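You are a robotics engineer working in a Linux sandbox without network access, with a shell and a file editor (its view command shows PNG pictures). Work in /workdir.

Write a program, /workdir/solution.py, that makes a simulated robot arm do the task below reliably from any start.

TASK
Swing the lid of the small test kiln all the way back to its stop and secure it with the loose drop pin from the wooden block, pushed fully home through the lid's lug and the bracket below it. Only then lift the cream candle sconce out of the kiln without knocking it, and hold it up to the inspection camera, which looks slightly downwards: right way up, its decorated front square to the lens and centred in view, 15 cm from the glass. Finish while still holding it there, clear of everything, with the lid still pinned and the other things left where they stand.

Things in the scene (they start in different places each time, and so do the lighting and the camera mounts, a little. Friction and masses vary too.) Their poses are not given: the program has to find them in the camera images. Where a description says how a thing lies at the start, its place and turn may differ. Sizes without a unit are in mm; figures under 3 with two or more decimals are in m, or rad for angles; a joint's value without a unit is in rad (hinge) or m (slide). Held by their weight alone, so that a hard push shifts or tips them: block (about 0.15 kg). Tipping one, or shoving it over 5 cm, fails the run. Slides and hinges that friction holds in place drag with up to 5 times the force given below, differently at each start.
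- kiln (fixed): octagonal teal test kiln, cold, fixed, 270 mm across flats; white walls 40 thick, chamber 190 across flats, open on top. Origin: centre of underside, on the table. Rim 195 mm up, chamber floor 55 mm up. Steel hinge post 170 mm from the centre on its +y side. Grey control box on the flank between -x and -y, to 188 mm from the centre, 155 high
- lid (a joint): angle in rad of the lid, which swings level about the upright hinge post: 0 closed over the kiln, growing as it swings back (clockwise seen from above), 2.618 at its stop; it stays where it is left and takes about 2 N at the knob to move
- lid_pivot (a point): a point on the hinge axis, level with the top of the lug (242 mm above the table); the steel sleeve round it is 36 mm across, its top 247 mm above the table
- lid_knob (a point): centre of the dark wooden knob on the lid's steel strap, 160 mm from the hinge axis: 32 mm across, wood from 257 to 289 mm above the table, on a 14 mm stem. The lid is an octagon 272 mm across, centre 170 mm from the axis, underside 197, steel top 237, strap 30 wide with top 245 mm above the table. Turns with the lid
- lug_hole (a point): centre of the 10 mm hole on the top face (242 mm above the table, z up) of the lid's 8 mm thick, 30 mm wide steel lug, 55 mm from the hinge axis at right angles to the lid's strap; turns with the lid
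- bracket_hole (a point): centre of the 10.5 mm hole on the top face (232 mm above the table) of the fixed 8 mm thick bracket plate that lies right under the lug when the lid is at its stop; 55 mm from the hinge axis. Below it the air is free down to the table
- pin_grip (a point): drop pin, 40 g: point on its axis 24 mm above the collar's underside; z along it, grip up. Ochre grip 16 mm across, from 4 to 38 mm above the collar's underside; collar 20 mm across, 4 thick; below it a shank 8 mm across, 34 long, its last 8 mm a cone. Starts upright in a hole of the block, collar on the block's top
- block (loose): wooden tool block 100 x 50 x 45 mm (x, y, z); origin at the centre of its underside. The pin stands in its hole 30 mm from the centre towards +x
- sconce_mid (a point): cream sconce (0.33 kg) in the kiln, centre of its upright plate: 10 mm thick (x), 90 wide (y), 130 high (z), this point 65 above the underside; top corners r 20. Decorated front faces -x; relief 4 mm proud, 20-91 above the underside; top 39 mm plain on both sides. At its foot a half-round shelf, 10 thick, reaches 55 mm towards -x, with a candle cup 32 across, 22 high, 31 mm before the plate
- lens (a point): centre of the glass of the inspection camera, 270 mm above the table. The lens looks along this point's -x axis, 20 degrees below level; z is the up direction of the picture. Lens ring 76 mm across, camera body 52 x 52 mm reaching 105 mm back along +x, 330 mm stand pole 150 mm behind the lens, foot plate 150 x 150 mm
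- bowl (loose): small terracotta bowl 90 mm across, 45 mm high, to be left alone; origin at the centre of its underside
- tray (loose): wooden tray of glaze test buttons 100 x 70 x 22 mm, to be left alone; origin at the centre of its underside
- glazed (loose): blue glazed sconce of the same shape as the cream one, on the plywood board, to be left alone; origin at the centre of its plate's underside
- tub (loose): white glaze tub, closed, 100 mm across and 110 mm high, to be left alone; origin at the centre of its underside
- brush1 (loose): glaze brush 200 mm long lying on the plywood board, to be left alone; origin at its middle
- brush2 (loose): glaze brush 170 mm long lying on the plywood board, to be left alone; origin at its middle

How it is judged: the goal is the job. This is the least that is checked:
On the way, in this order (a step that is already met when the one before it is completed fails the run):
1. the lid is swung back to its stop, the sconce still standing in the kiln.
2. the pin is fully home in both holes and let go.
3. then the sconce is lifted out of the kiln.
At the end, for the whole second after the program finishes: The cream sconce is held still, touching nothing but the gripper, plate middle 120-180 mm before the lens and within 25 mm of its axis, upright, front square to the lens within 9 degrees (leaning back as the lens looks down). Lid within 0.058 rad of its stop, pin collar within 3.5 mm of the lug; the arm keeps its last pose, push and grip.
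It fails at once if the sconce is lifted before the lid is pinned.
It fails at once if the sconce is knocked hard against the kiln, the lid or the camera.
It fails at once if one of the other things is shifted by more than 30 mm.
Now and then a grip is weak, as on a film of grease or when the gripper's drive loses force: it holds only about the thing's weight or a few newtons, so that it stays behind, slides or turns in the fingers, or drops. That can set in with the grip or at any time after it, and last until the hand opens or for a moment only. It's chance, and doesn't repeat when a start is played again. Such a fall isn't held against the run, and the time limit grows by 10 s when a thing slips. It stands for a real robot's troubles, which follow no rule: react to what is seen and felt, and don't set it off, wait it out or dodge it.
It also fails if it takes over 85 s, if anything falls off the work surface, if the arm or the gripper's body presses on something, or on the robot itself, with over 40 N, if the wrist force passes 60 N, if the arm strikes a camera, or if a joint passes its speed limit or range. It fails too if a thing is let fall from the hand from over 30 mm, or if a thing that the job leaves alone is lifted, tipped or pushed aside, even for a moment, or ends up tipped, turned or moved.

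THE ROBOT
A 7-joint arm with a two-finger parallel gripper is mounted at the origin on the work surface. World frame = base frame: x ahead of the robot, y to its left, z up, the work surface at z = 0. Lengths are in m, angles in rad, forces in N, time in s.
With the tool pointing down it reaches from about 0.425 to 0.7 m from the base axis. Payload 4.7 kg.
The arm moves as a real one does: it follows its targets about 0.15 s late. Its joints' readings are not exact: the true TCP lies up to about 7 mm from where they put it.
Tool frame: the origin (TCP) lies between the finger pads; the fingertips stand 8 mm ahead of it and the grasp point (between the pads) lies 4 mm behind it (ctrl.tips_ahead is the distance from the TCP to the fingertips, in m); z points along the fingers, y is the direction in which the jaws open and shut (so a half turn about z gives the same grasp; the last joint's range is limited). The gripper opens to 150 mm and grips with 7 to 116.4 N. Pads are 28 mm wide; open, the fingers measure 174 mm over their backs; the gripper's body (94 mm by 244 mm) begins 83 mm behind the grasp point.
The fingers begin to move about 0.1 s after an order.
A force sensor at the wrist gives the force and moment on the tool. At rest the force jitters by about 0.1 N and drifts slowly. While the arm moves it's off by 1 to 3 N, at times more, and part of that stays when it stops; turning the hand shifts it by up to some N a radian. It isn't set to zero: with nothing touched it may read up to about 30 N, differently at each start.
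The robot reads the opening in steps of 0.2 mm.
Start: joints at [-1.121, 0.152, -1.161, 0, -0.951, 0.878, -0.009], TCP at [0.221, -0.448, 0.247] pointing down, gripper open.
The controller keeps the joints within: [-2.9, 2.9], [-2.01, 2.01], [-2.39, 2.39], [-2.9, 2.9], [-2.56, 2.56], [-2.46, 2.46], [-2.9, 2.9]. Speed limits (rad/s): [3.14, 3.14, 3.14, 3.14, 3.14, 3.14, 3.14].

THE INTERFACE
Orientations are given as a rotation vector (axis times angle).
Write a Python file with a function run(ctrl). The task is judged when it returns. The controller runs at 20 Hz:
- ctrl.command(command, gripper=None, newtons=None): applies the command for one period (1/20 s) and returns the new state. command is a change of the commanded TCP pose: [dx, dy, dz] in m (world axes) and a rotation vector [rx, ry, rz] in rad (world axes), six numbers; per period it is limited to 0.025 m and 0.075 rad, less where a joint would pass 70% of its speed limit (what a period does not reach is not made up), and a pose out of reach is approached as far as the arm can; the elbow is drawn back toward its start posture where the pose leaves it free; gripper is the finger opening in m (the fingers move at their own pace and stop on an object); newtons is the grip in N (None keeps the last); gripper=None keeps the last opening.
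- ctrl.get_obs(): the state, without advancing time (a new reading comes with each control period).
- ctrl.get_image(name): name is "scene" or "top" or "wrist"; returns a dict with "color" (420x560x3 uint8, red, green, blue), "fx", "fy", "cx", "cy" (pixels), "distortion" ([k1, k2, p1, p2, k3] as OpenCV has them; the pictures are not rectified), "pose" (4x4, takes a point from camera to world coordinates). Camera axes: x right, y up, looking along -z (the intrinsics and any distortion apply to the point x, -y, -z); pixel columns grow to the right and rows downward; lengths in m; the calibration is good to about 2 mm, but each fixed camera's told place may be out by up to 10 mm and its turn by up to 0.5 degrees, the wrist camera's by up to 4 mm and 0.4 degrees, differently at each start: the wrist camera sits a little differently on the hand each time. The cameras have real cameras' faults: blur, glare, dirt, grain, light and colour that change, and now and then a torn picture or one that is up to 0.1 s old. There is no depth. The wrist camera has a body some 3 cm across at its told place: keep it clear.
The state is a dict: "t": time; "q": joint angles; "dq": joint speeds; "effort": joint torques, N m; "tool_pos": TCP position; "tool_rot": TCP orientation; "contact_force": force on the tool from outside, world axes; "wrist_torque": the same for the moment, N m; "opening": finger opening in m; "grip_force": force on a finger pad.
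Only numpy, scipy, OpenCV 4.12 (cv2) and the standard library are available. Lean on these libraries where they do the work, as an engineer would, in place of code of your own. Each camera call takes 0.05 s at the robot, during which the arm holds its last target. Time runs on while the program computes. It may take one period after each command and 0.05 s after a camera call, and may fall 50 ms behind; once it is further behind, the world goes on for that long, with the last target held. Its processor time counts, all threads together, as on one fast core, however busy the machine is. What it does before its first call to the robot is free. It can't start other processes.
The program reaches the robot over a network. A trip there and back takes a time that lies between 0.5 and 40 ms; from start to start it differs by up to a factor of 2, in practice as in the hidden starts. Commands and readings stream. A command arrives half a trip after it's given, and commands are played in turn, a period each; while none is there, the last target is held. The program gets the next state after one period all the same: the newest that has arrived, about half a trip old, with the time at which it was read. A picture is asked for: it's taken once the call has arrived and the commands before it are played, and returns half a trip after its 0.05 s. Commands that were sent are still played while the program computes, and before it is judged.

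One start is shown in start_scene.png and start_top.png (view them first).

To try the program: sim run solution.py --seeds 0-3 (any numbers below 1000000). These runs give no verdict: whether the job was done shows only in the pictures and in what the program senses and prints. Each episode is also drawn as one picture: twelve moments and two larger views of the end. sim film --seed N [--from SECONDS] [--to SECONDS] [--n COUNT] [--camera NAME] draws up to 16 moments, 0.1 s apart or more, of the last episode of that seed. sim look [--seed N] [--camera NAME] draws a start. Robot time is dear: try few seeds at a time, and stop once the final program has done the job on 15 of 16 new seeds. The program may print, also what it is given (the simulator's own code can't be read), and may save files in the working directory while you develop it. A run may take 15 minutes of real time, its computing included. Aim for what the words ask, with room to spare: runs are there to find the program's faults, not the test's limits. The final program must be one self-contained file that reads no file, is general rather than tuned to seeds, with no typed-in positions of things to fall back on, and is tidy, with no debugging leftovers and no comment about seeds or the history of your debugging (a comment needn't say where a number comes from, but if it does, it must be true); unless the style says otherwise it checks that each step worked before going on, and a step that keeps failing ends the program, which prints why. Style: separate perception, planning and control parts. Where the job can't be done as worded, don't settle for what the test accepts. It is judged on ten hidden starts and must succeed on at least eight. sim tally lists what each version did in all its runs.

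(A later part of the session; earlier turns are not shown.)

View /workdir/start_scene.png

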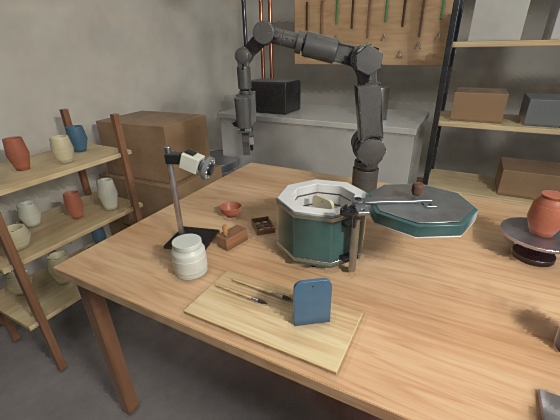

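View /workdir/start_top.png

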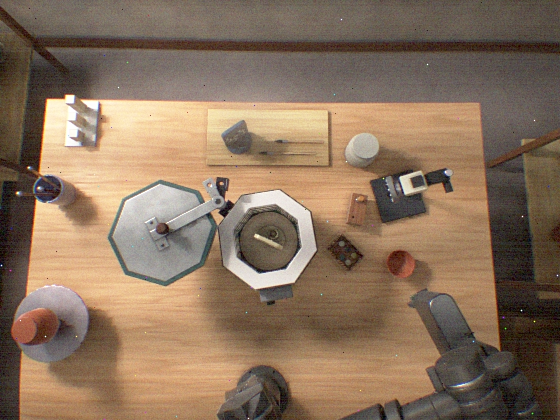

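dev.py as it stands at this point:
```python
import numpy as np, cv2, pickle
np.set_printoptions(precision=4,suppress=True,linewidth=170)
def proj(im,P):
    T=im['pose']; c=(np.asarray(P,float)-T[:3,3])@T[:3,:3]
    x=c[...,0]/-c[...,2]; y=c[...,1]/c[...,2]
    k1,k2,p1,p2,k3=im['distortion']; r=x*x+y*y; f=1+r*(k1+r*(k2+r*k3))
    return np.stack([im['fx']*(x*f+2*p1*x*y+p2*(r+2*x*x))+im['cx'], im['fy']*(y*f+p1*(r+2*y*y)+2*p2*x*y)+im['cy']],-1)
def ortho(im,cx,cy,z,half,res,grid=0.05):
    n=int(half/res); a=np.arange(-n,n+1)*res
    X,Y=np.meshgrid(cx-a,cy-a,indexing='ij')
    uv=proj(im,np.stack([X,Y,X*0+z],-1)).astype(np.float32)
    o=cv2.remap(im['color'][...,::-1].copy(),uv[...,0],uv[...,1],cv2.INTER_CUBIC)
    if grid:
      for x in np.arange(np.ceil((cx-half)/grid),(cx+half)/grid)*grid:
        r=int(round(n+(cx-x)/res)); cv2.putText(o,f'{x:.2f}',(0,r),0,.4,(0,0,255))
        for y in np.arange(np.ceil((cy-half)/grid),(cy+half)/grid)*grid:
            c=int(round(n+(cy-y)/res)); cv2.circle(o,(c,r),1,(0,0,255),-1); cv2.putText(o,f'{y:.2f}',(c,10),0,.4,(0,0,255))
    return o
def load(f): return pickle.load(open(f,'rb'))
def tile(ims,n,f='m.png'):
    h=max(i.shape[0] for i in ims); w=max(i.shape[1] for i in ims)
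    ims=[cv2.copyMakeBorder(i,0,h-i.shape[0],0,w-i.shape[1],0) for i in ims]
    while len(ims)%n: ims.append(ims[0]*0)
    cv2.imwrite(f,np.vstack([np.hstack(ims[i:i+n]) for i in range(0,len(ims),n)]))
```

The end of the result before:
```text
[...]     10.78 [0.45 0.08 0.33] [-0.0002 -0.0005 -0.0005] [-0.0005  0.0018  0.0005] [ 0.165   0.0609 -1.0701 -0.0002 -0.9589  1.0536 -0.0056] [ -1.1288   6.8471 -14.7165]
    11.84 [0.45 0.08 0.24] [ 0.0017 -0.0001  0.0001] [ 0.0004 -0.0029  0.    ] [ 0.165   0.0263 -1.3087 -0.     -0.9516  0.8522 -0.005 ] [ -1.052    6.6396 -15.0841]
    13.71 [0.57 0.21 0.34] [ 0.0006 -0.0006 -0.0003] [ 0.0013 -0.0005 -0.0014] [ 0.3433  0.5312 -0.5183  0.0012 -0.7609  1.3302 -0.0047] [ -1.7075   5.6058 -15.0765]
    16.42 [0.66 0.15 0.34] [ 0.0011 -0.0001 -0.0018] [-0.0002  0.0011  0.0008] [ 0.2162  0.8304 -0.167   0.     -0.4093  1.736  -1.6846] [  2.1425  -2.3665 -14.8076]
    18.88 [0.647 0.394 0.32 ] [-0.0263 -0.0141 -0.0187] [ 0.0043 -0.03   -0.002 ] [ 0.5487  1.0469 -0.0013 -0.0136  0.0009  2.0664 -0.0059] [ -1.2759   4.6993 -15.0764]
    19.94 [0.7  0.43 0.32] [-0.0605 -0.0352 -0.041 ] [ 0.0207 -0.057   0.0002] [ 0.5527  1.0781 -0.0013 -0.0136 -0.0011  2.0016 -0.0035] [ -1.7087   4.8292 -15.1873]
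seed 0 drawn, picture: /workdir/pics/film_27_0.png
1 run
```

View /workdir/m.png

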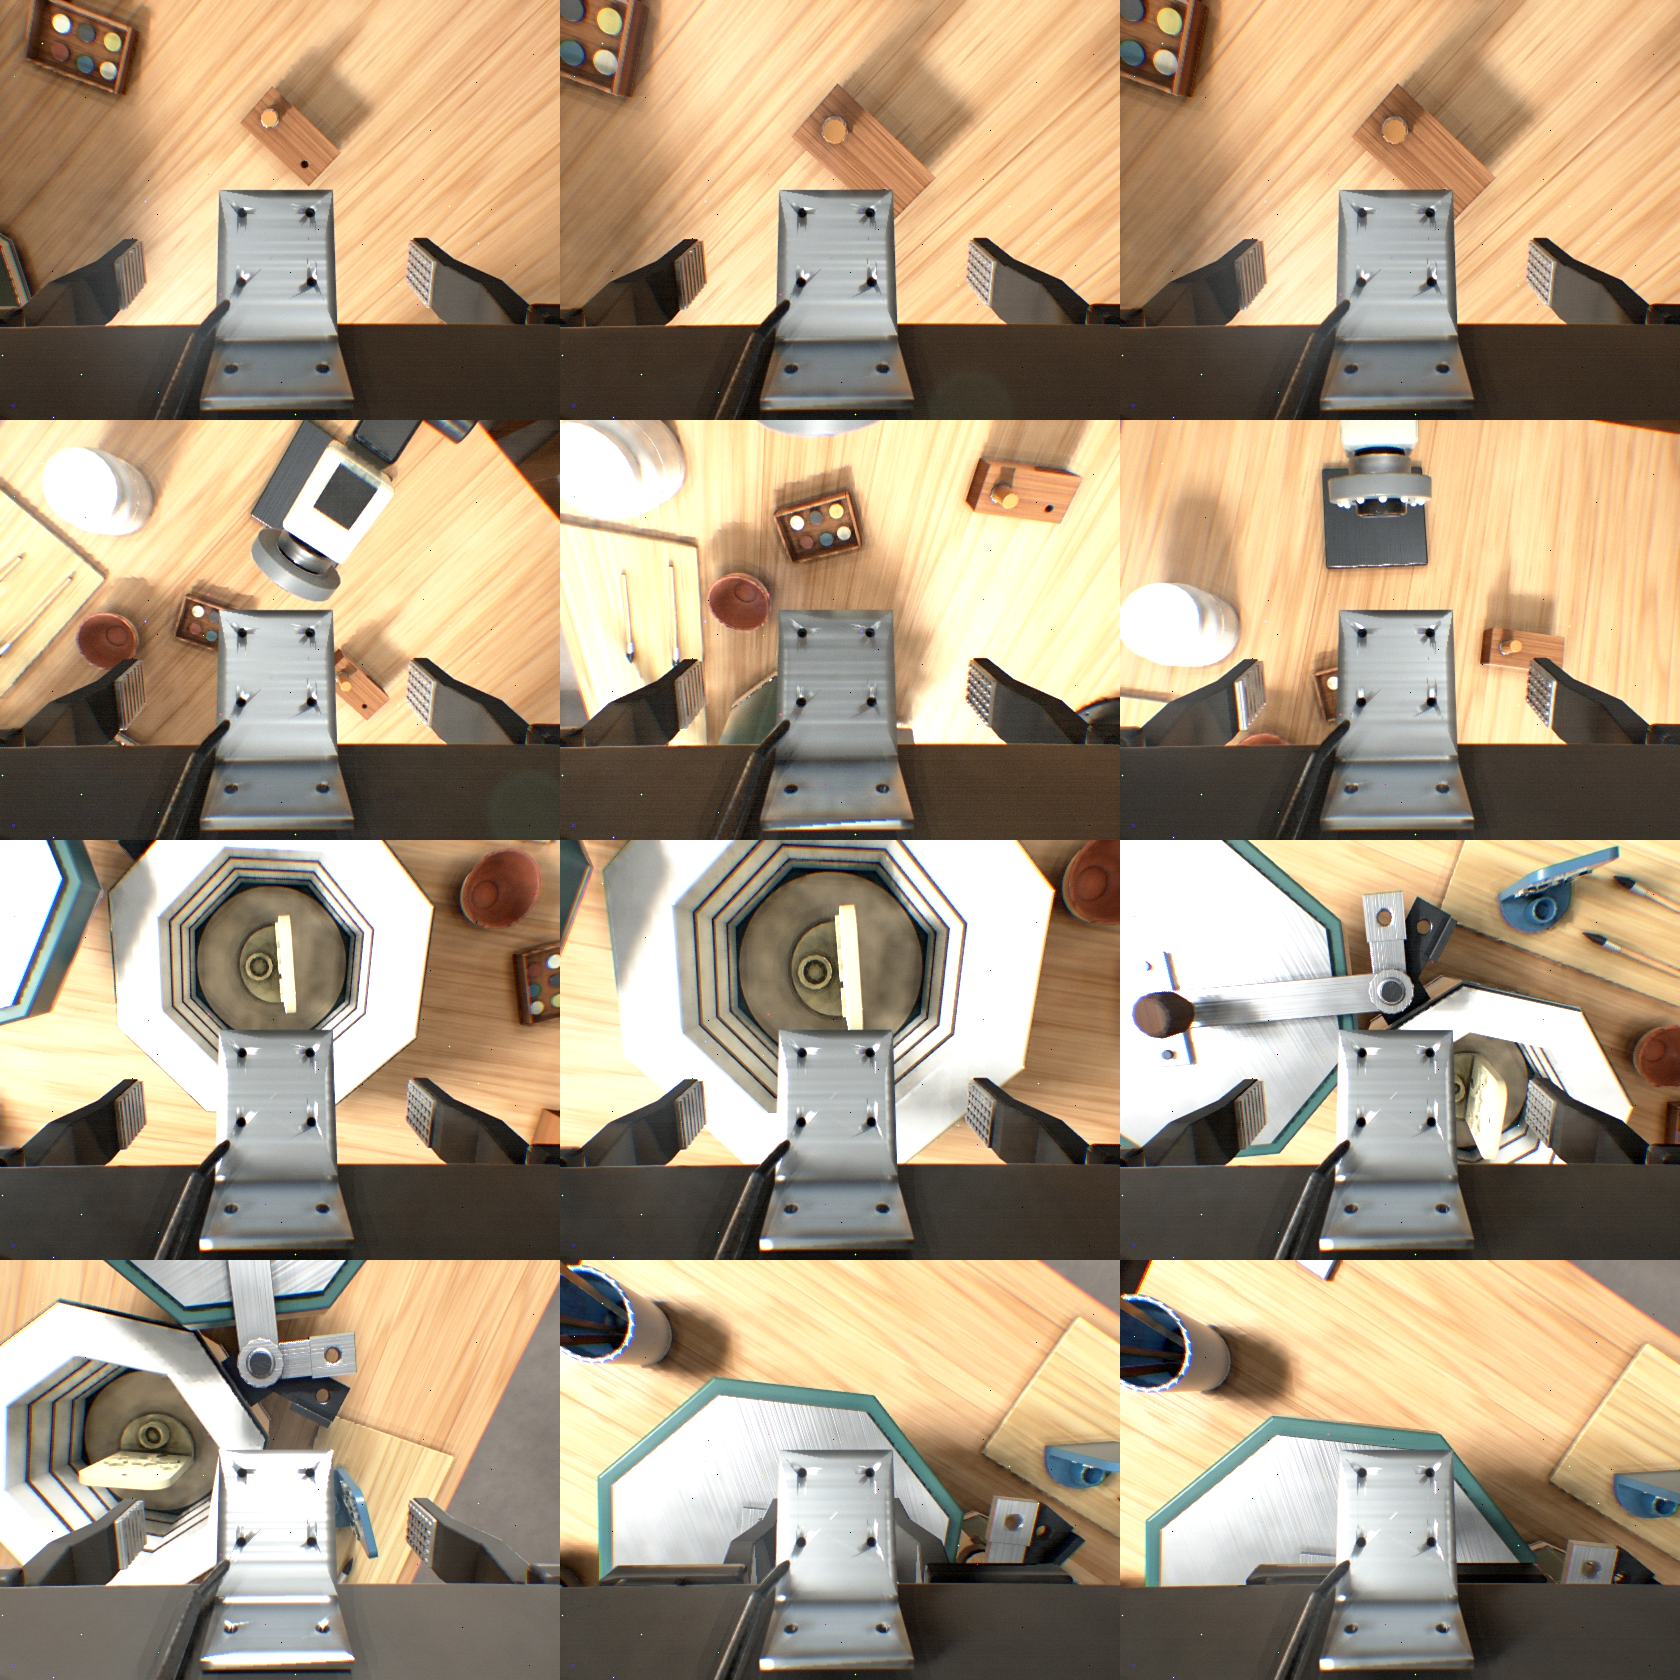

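```bash
cd /workdir; cat > kin.py <<'E'
from dev import *
from scipy.spatial.transform import Rotation as R
from scipy.optimize import least_squares
L,I=load('data/tour0.pkl')
Q=np.array([l[0]['q'] for l in L]);P=np.array([l[0]['tool_pos'] for l in L]);RR=R.from_rotvec([l[0]['tool_rot'] for l in L])
import itertools
for s4,s7 in itertools.product((1,-1),(1,-1)):
  ax=np.array([[0,0,1],[0,1,0],[0,-1,0],[0,0,s4],[0,-1,0],[0,1,0],[0,0,s7]])
  def fk(x,Q):
    r=R.identity(len(Q));p=np.zeros((len(Q),3))
    for i in range(7):
        r=r*R.from_rotvec(np.outer(Q[:,i],ax[i])); p=p+r.apply(x[3*i:3*i+3])
    return p,r
  p,r=fk(np.zeros(21),Q)
  print(s4,s7,(r.inv()*RR).as_rotvec()[[0,120,150,330]], np.abs((r.inv()*RR).as_matrix()-(r.inv()*RR).as_matrix()[0]).max())
  s=least_squares(lambda x:np.r_[(fk(x,Q)[0]-P).ravel(),1e-5*x],np.zeros(21)); print(s.x.reshape(7,3),np.abs(s.fun).max())
C=np.array([l[1] for l in L]);t=np.array([l[0]['t'] for l in L])
for k in range(20,75,1): print(round(t[k],3),C[k],P[k]-C[k],L[k][0]['contact_force'])
print([ (round(l[0]['t'],2),l[0]['opening']) for l in L[315:345]])
E
python3 kin.py
```

View /workdir/pics/film_27_0.png

```text
1 1 [[ 0.  0.  0.]
 [-0. -0. -0.]
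 [-0. -0.  0.]
 [-0. -0. -0.]] 1.6165488273076761e-15
[[-0.      0.0034  0.241 ]
 [-0.      0.0034  0.3416]
 [-0.      0.0034  0.1862]
 [ 0.     -0.0018  0.1862]
 [-0.     -0.0018  0.1148]
 [-0.     -0.0018  0.177 ]
 [-0.      0.      0.177 ]] 3.416000000065046e-06
1 -1 [[ 0.      0.     -0.0187]
 [ 0.     -0.      1.7476]
 [ 0.     -0.      2.0092]
 [-0.      0.     -2.6289]] 1.9997825984055742
[[-0.      0.0034  0.241 ]
 [-0.      0.0034  0.3416]
 [-0.      0.0034  0.1862]
 [ 0.     -0.0018  0.1862]
 [-0.     -0.0018  0.1148]
 [-0.     -0.0018  0.177 ]
 [ 0.     -0.      0.177 ]] 3.416000000020394e-06
-1 1 [[-0.0085 -0.0001 -0.0023]
 [-0.3363  0.4017 -0.4271]
 [ 0.3561 -0.5602  0.1585]
 [ 0.0004  0.0016  0.0011]] 0.5485042639515038
[[ 0.1331  0.0276  0.3007]
 [-0.0444 -0.0948  0.3679]
 [ 0.7864 -0.0187  0.7986]
 [-0.7704 -0.2495 -0.4802]
 [-0.0443 -0.0719  0.0979]
 [ 0.0718  0.4073  0.9004]
 [-0.0125 -0.0006 -0.4455]] 0.031042183837752646
-1 -1 [[-0.0085  0.     -0.0209]
 [-0.5582 -0.      1.2792]
 [ 0.8085 -0.      2.079 ]
 [ 0.0022 -0.     -2.6279]] 1.9997469935452896
[[ 0.2014 -0.0838  0.3473]
 [-0.0404  0.3905  0.3369]
 [ 0.7785 -0.4361 -0.2121]
 [-0.7546 -1.2063  0.553 ]
 [-0.026   0.4726  0.0849]
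 [ 0.1193  0.8565  0.8524]
 [ 0.0122  0.0072 -0.3891]] 0.031481105365878004
1.05 [ 0.3  -0.31  0.25] [ 0.0012  0.0015 -0.0011] [  3.7381   9.9807 -14.9762]
1.1 [ 0.3  -0.31  0.25] [ 0.0012  0.0013 -0.001 ] [  3.812   10.0674 -15.0612]
1.15 [ 0.3  -0.31  0.25] [ 0.0012  0.0011 -0.0009] [  3.9762  10.0991 -15.1468]
1.2 [ 0.3  -0.31  0.25] [ 0.0011  0.001  -0.0008] [  4.0773  10.3783 -15.2091]
1.25 [ 0.3  -0.31  0.25] [ 0.0011  0.0009 -0.0007] [  3.841   10.0646 -15.1056]
1.358 [ 0.3002 -0.31    0.2475] [0.0008 0.0006 0.0019] [  3.6805  10.1253 -15.0629]
1.408 [ 0.3008 -0.31    0.2401] [0.0002 0.0004 0.0092] [  4.1687  10.3872 -14.3664]
1.458 [ 0.3017 -0.31    0.2284] [-0.0007  0.0002  0.0196] [  3.9426   9.6095 -13.3206]
1.508 [ 0.3029 -0.31    0.2135] [-0.0021  0.0005  0.0303] [  4.3549  10.8387 -12.3625]
1.558 [ 0.3043 -0.31    0.1964] [-0.0035  0.0005  0.0392] [  2.3158  10.9749 -12.3833]
1.608 [ 0.3057 -0.31    0.1786] [-0.0044 -0.      0.0456] [  3.9449  11.3337 -12.8498]
1.658 [ 0.3071 -0.31    0.1615] [-0.0051 -0.0005  0.0493] [  3.8686  10.0417 -13.4647]
1.708 [ 0.3083 -0.31    0.1466] [-0.0052 -0.0008  0.0494] [  3.9644  10.5886 -13.8295]
1.758 [ 0.3092 -0.31    0.1349] [-0.0049 -0.0009  0.0447] [  3.8094  10.5828 -16.2269]
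1.808 [ 0.3098 -0.31    0.1275] [-0.0047 -0.0005  0.0362] [  3.3554  10.73   -17.3183]
1.858 [ 0.31  -0.31   0.125] [-0.0043 -0.      0.0249] [  4.7616   9.1723 -17.5184]
1.908 [ 0.31  -0.31   0.125] [-0.0039  0.0003  0.0142] [  4.379    9.6881 -17.7849]
1.958 [ 0.31  -0.31   0.125] [-0.0036  0.0006  0.0074] [  3.8991  10.0342 -17.8002]
2.008 [ 0.31  -0.31   0.125] [-0.0027  0.0002  0.0041] [  3.8051  10.2508 -16.5461]
2.058 [ 0.31  -0.31   0.125] [-0.0015 -0.0005  0.0027] [  3.9913  10.1282 -15.6044]
2.108 [ 0.31  -0.31   0.125] [-0.0007 -0.0008  0.0019] [  4.1336  10.5949 -15.3848]
2.158 [ 0.31  -0.31   0.125] [-0.0005 -0.001   0.0014] [  3.3084  10.3902 -15.6581]
2.208 [ 0.31  -0.31   0.125] [-0.0003 -0.001   0.001 ] [  2.9382  10.3998 -15.3098]
2.258 [ 0.31  -0.31   0.125] [-0.0001 -0.0009  0.0007] [  3.6084  10.4303 -15.2543]
2.308 [ 0.31  -0.31   0.125] [ 0.0001 -0.0008  0.0004] [  3.3366  10.5844 -15.1422]
2.358 [ 0.31  -0.31   0.125] [ 0.0002 -0.0007  0.0002] [  3.397   10.5833 -15.5066]
2.408 [ 0.31  -0.31   0.125] [ 0.0003 -0.0006  0.    ] [  3.5871  10.2624 -15.5842]
2.458 [ 0.31  -0.31   0.125] [ 0.0004 -0.0006 -0.0001] [  3.6489  10.311  -15.4265]
2.633 [ 0.3104 -0.31    0.1264] [ 0.0001 -0.0006 -0.0018] [  3.4045  10.3616 -15.1992]
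2.683 [ 0.3117 -0.31    0.1308] [-0.0012 -0.0006 -0.0062] [  3.4793  10.0063 -15.403 ]
2.733 [ 0.3138 -0.31    0.1378] [-0.0031 -0.0004 -0.0132] [  3.5859  10.0123 -15.7194]
2.783 [ 0.3167 -0.31    0.1474] [-0.0062  0.0004 -0.0226] [  4.2192  10.0996 -18.4531]
2.833 [ 0.3203 -0.31    0.1594] [-0.0099  0.0017 -0.0313] [  2.594   11.7318 -18.571 ]
2.883 [ 0.3244 -0.31    0.1734] [-0.0119  0.0009 -0.0377] [  3.3668   9.4826 -16.6853]
2.933 [ 0.3291 -0.31    0.1892] [-0.0135 -0.0003 -0.0433] [  3.9595  10.5891 -16.0755]
2.983 [ 0.3342 -0.31    0.2062] [-0.0154 -0.0011 -0.0485] [  3.2185   9.2858 -16.0437]
3.033 [ 0.3395 -0.31    0.2241] [-0.0171 -0.002  -0.0527] [  3.971    9.4724 -14.7455]
3.083 [ 0.345  -0.31    0.2425] [-0.0183 -0.003  -0.0555] [  4.1921  11.6525 -15.1627]
3.133 [ 0.3505 -0.31    0.2609] [-0.0189 -0.0039 -0.0571] [  2.0031   8.8061 -15.7785]
3.183 [ 0.3558 -0.31    0.2788] [-0.0184 -0.004  -0.0573] [  3.6425   9.5975 -16.0437]
3.233 [ 0.3609 -0.31    0.2958] [-0.0177 -0.0042 -0.0562] [  4.5877   9.4255 -15.8275]
3.283 [ 0.3656 -0.31    0.3116] [-0.0168 -0.0045 -0.0538] [  4.453    9.5981 -15.033 ]
3.333 [ 0.3697 -0.31    0.3256] [-0.0155 -0.0047 -0.0501] [  4.4928   9.3744 -15.213 ]
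3.383 [ 0.3733 -0.31    0.3376] [-0.014  -0.0049 -0.0454] [  3.9822   9.7336 -14.8139]
3.433 [ 0.3762 -0.31    0.3472] [-0.0124 -0.0047 -0.0397] [  3.9286  10.1243 -12.7476]
3.483 [ 0.3783 -0.31    0.3542] [-0.0109 -0.0043 -0.0333] [  4.2356  11.05   -14.0124]
3.533 [ 0.3796 -0.31    0.3586] [-0.0092 -0.0037 -0.0262] [  4.5756  10.6616 -15.0156]
3.583 [ 0.38 -0.31  0.36] [-0.0067 -0.0035 -0.0184] [  4.2637   9.8512 -13.3917]
3.633 [ 0.382  -0.311   0.3603] [-0.0064 -0.0023 -0.012 ] [  3.6257   9.662  -14.5614]
3.683 [ 0.388  -0.314   0.3611] [-0.0108  0.0011 -0.0085] [  3.7078  10.4892 -13.5786]
3.733 [ 0.3976 -0.3188  0.3625] [-0.0191  0.0062 -0.0073] [  1.7896  12.0445 -14.2963]
3.783 [ 0.4102 -0.3251  0.3643] [-0.0282  0.0109 -0.0071] [  1.5316  10.891  -14.1849]
3.833 [ 0.4252 -0.3326  0.3665] [-0.0366  0.015  -0.0075] [  2.0384  11.152  -14.4588]
3.883 [ 0.4416 -0.3408  0.3688] [-0.0436  0.018  -0.008 ] [  2.556   11.1754 -15.3148]
3.933 [ 0.4584 -0.3492  0.3712] [-0.0483  0.0198 -0.0084] [  1.1085  11.7619 -16.2408]
[(16.37, 0.14996800000000002), (16.42, 0.14996800000000002), (16.53, 0.14996800000000002), (16.58, 0.14996800000000002), (16.63, 0.146328), (16.68, 0.137956), (16.73, 0.127946), (16.78, 0.117208), (16.83, 0.10628800000000001), (16.88, 0.09536800000000001), (16.93, 0.08426600000000001), (16.98, 0.07334600000000001), (17.03, 0.062426), (17.08, 0.054418), (17.13, 0.051506), (17.18, 0.050596), (17.23, 0.050232), (17.28, 0.050050000000000004), (17.33, 0.050050000000000004), (17.38, 0.050050000000000004), (17.43, 0.050050000000000004), (17.48, 0.050050000000000004), (17.53, 0.050050000000000004), (17.58, 0.050050000000000004), (17.63, 0.050050000000000004), (17.68, 0.050050000000000004), (17.73, 0.050050000000000004), (17.78, 0.050050000000000004), (17.83, 0.050050000000000004), (17.88, 0.050050000000000004)]
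```

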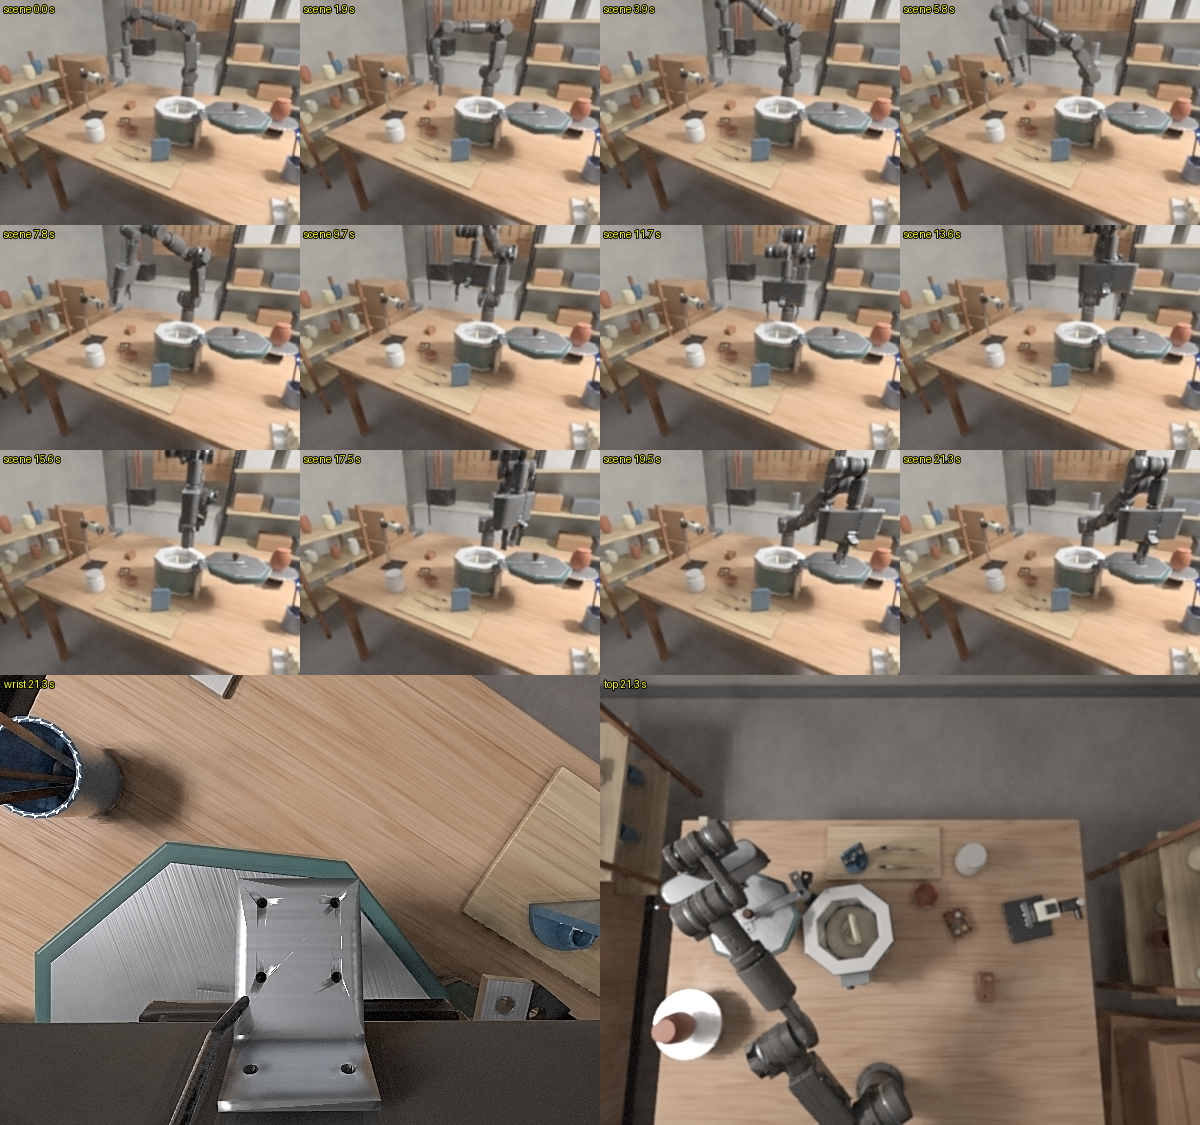

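```bash
cd /workdir; python3 -c "
from dev import *
L,I=load('data/tour0.pkl')
I=[i for o,i in I]
tile([ortho(I[8],.64,.25,.242,.1,.0003,.02),ortho(I[9],.64,.25,.242,.1,.0003,.02),ortho(I[7],.53,.085,.185,.1,.0003,.02),ortho(I[3],.585,-.48,.3,.1,.0003,.02),ortho(I[5],.585,-.44,.27,.1,.0003,.02),ortho(I[0],.34,-.35,.045,.1,.0003,.02)],3)
ims=[]
for s in range(12):
    D=load(f'data/s{s:03d}.pkl');im=D['scene'][0];u,v=proj(im,[.57,-.47,.2]).astype(int);ims.append(cv2.resize(im['color'][v-80:v+80,u-70:u+70,::-1],None,fx=2.4,fy=2.4,interpolation=cv2.INTER_CUBIC))
for s in range(12):
    D=load(f'data/s{s:03d}.pkl');im=D['top'][0];u,v=proj(im,[.57,-.51,.2]).astype(int);ims.append(cv2.resize(im['color'][v-55:v+55,u-55:u+55,::-1],None,fx=3,fy=3,interpolation=cv2.INTER_CUBIC))
tile(ims,6,'m2.png')
"
```

View /workdir/m.png

View /workdir/m2.png

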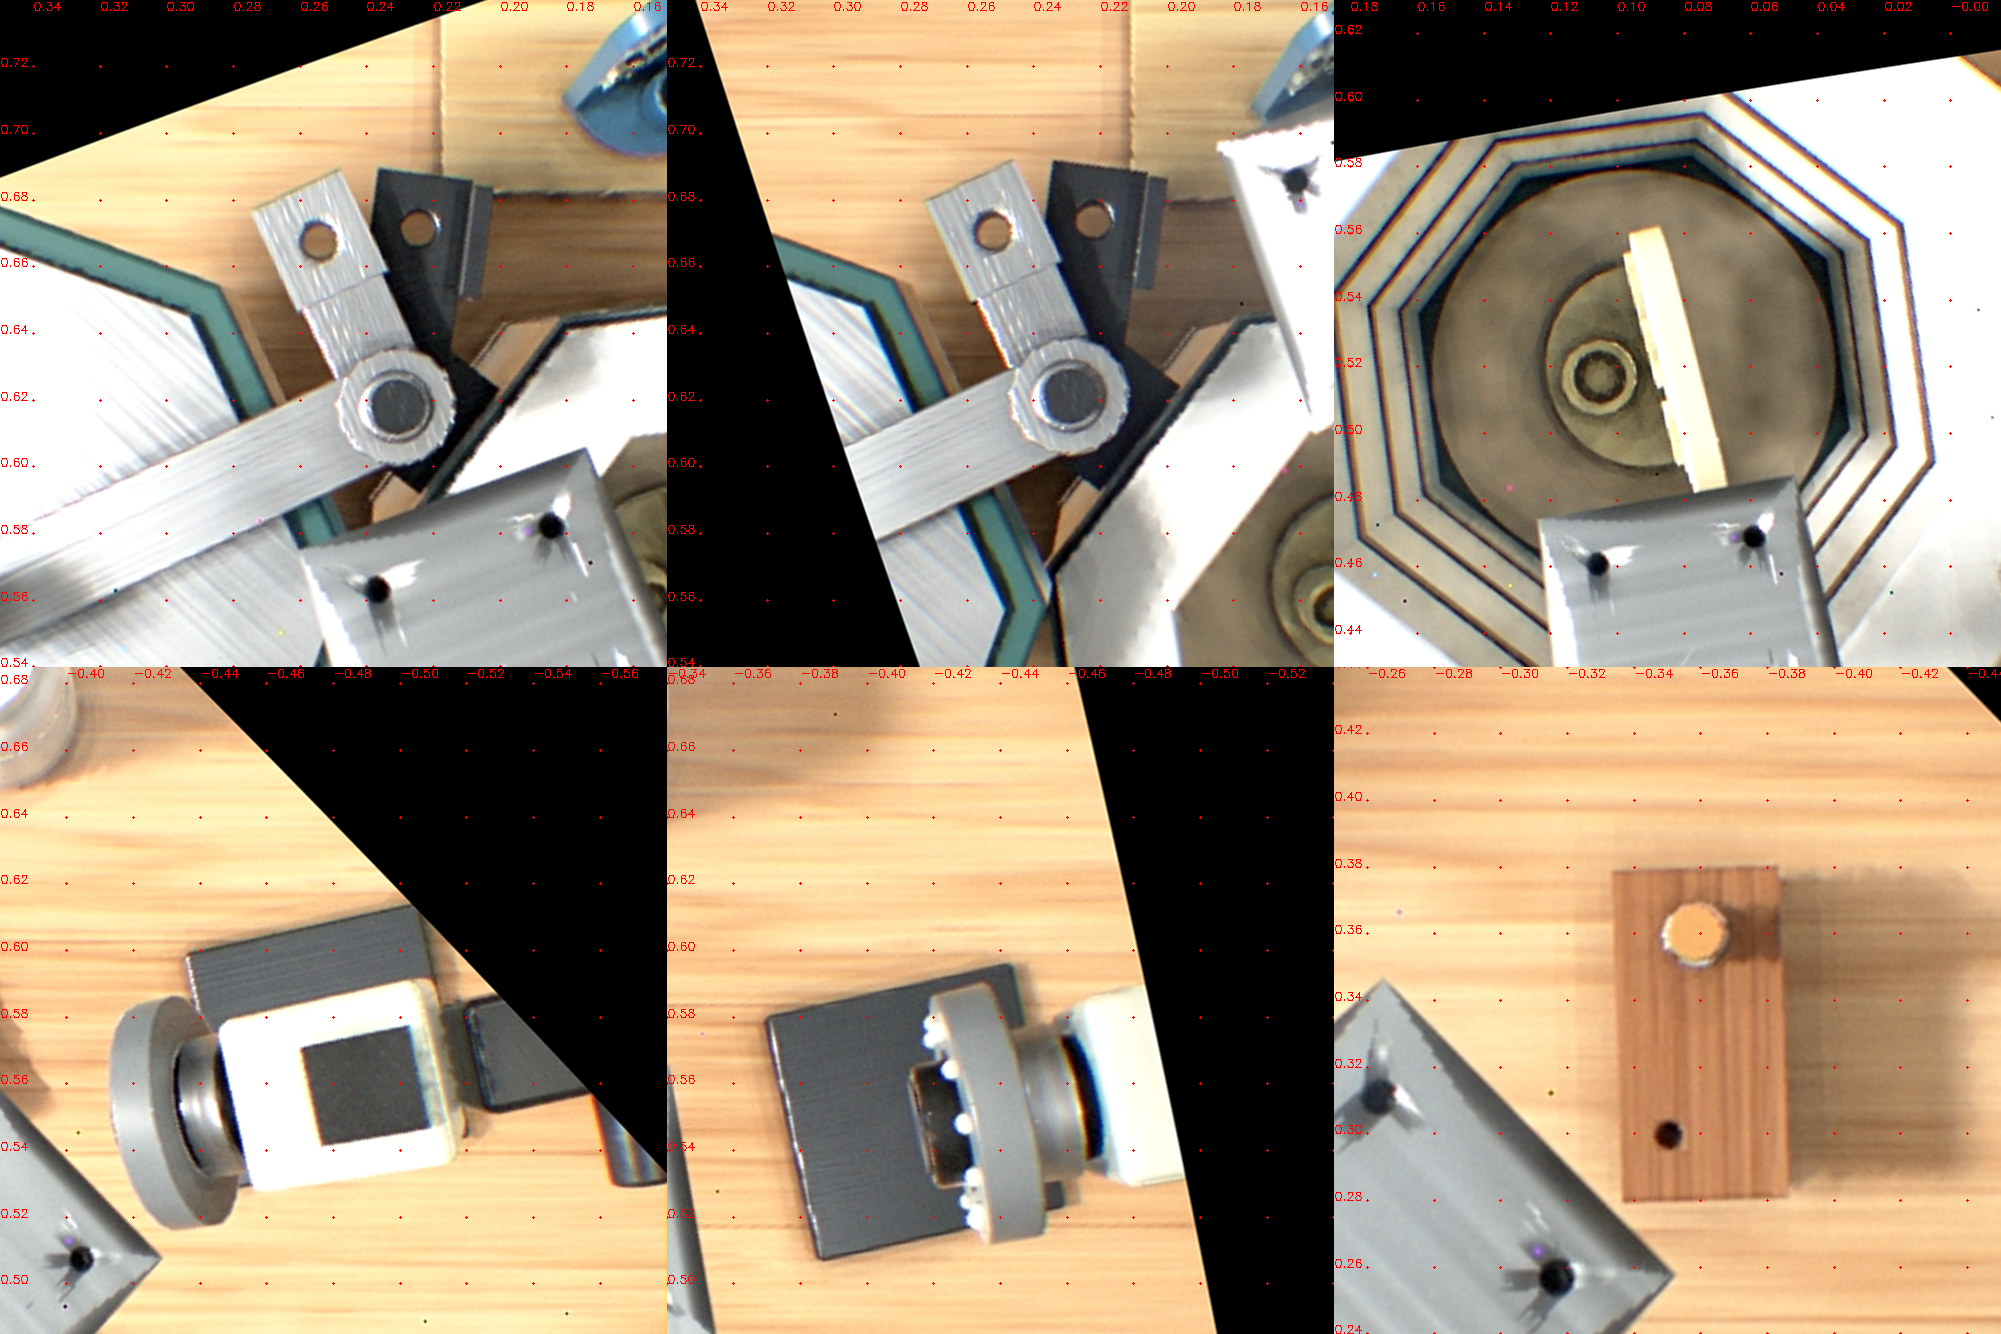

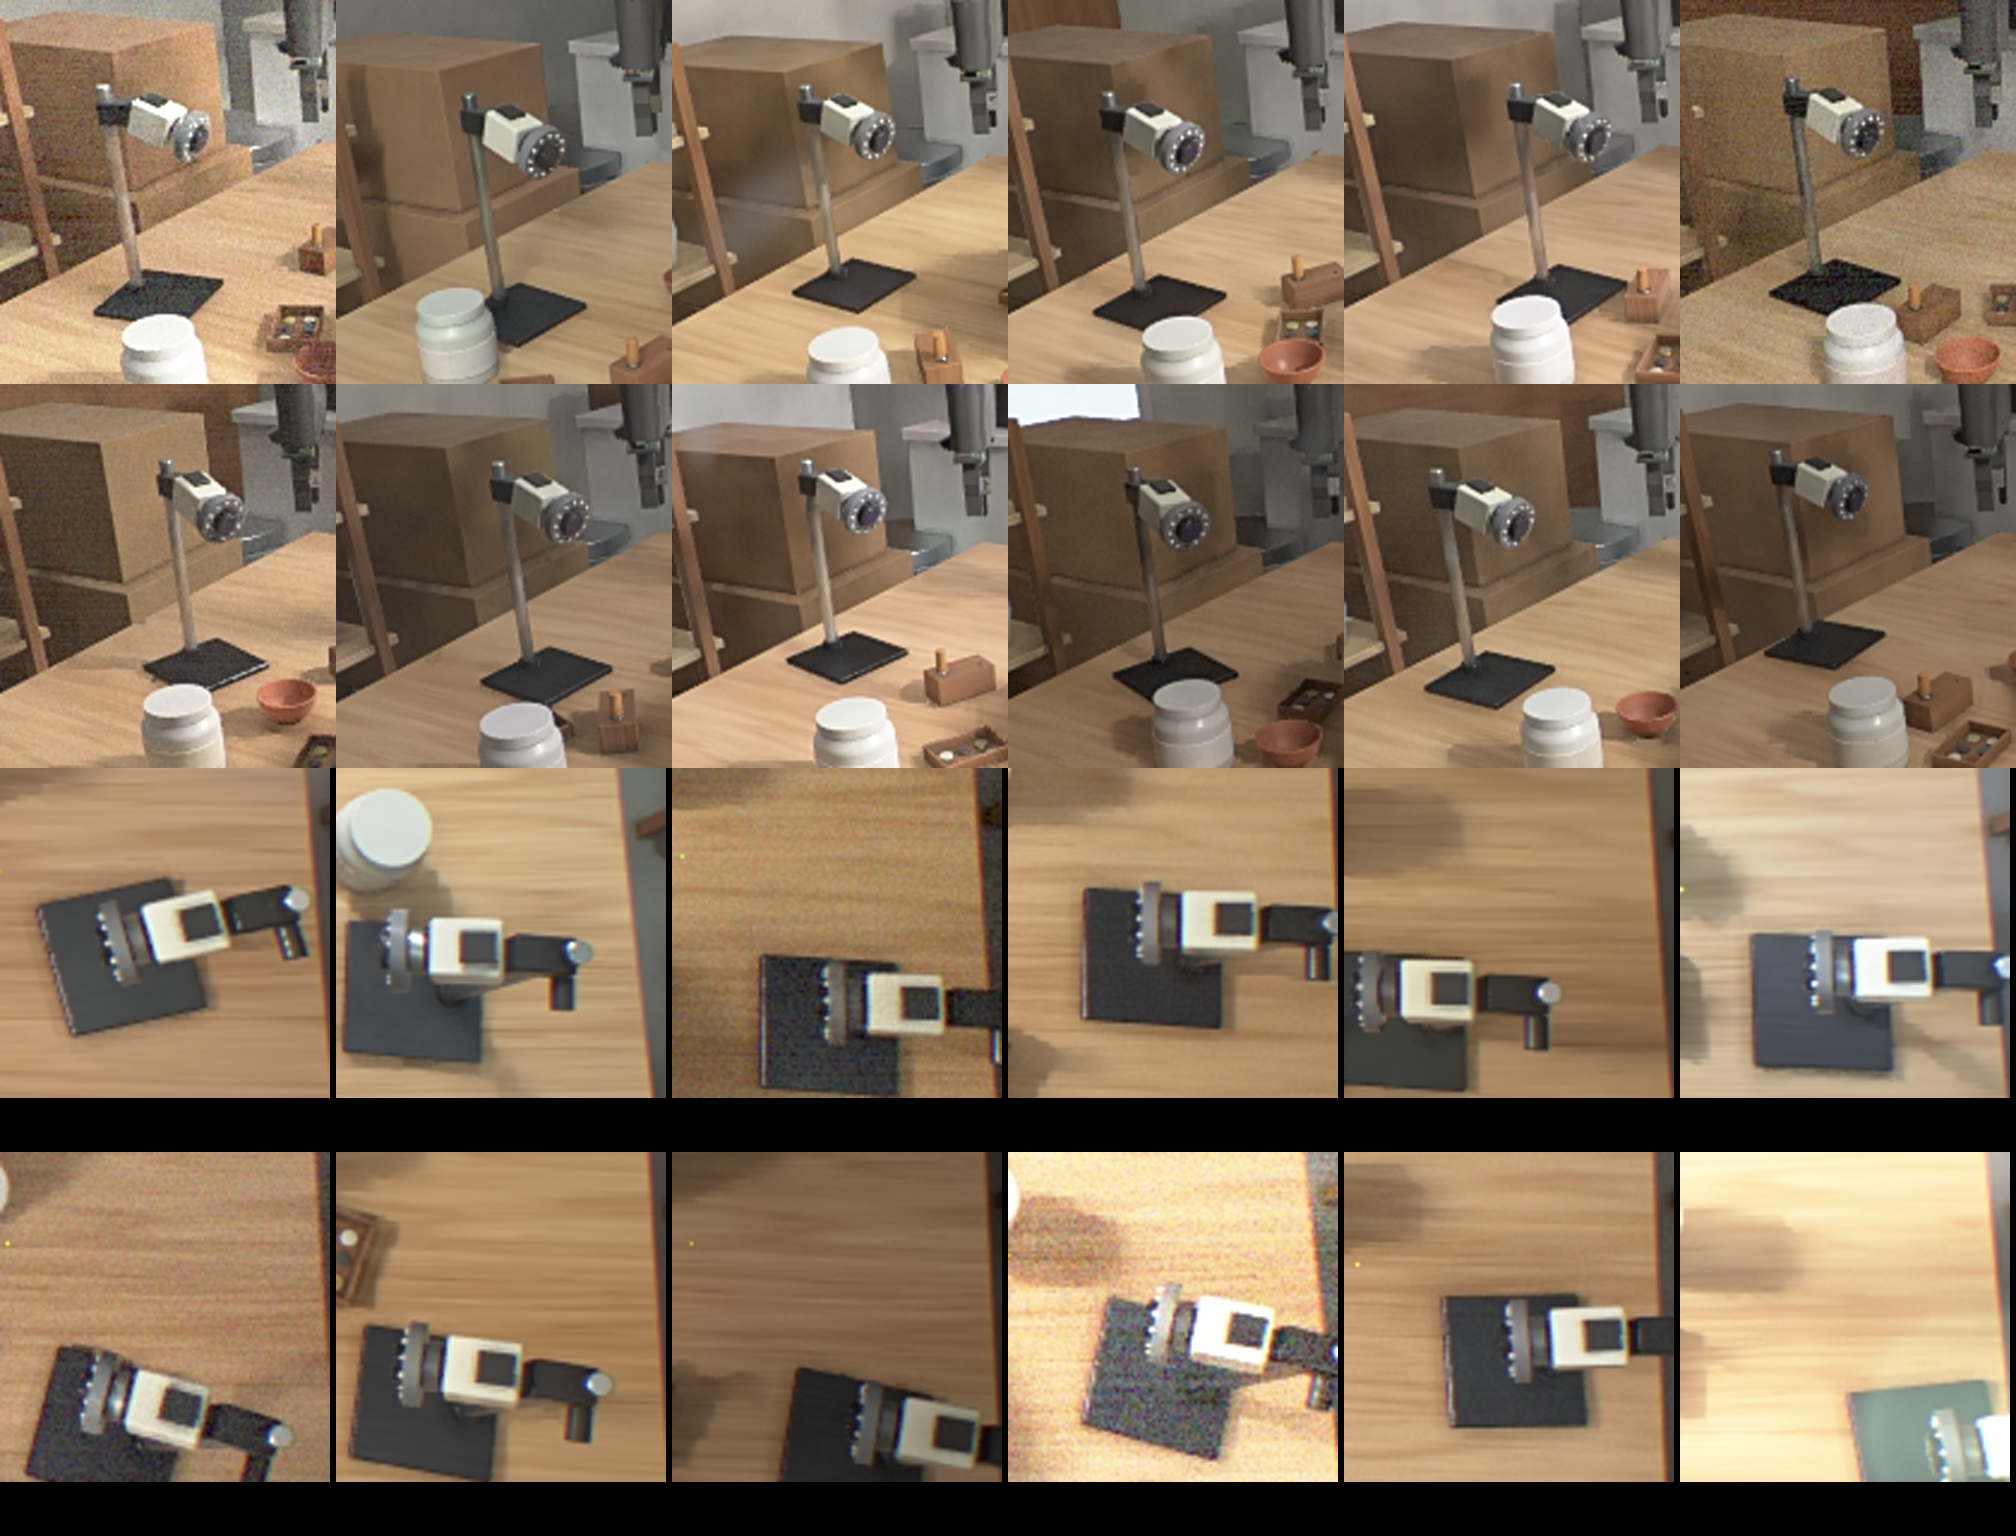

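```bash
cd /workdir; python3 -c "
from dev import *
ims=[load(f'data/s{s:03d}.pkl')['wrist'][0]['color'][...,::-1] for s in range(24)]
tile([i[170:350] for i in ims],3)
L,I=load('data/tour0.pkl')
m=np.median([i['color'][...,::-1] for o,i in I[:6]],0).astype(np.uint8)
out=[]
for x0 in (40,395):
    c=cv2.resize(m[225:335,x0:x0+120],None,fx=8,fy=8,interpolation=cv2.INTER_CUBIC)
    for x in range(x0+(-x0)%10,x0+120,10):
        for y in range(230,335,10):
            cv2.circle(c,((x-x0)*8+4,(y-225)*8+4),2,(0,0,255),-1); cv2.putText(c,str(x),((x-x0)*8,12),0,.5,(255,0,0)); cv2.putText(c,str(y),(0,(y-225)*8+8),0,.5,(255,0,0))
    out.append(c)
tile(out,2,'m2.png')
"
```

View /workdir/m.png

View /workdir/m2.png

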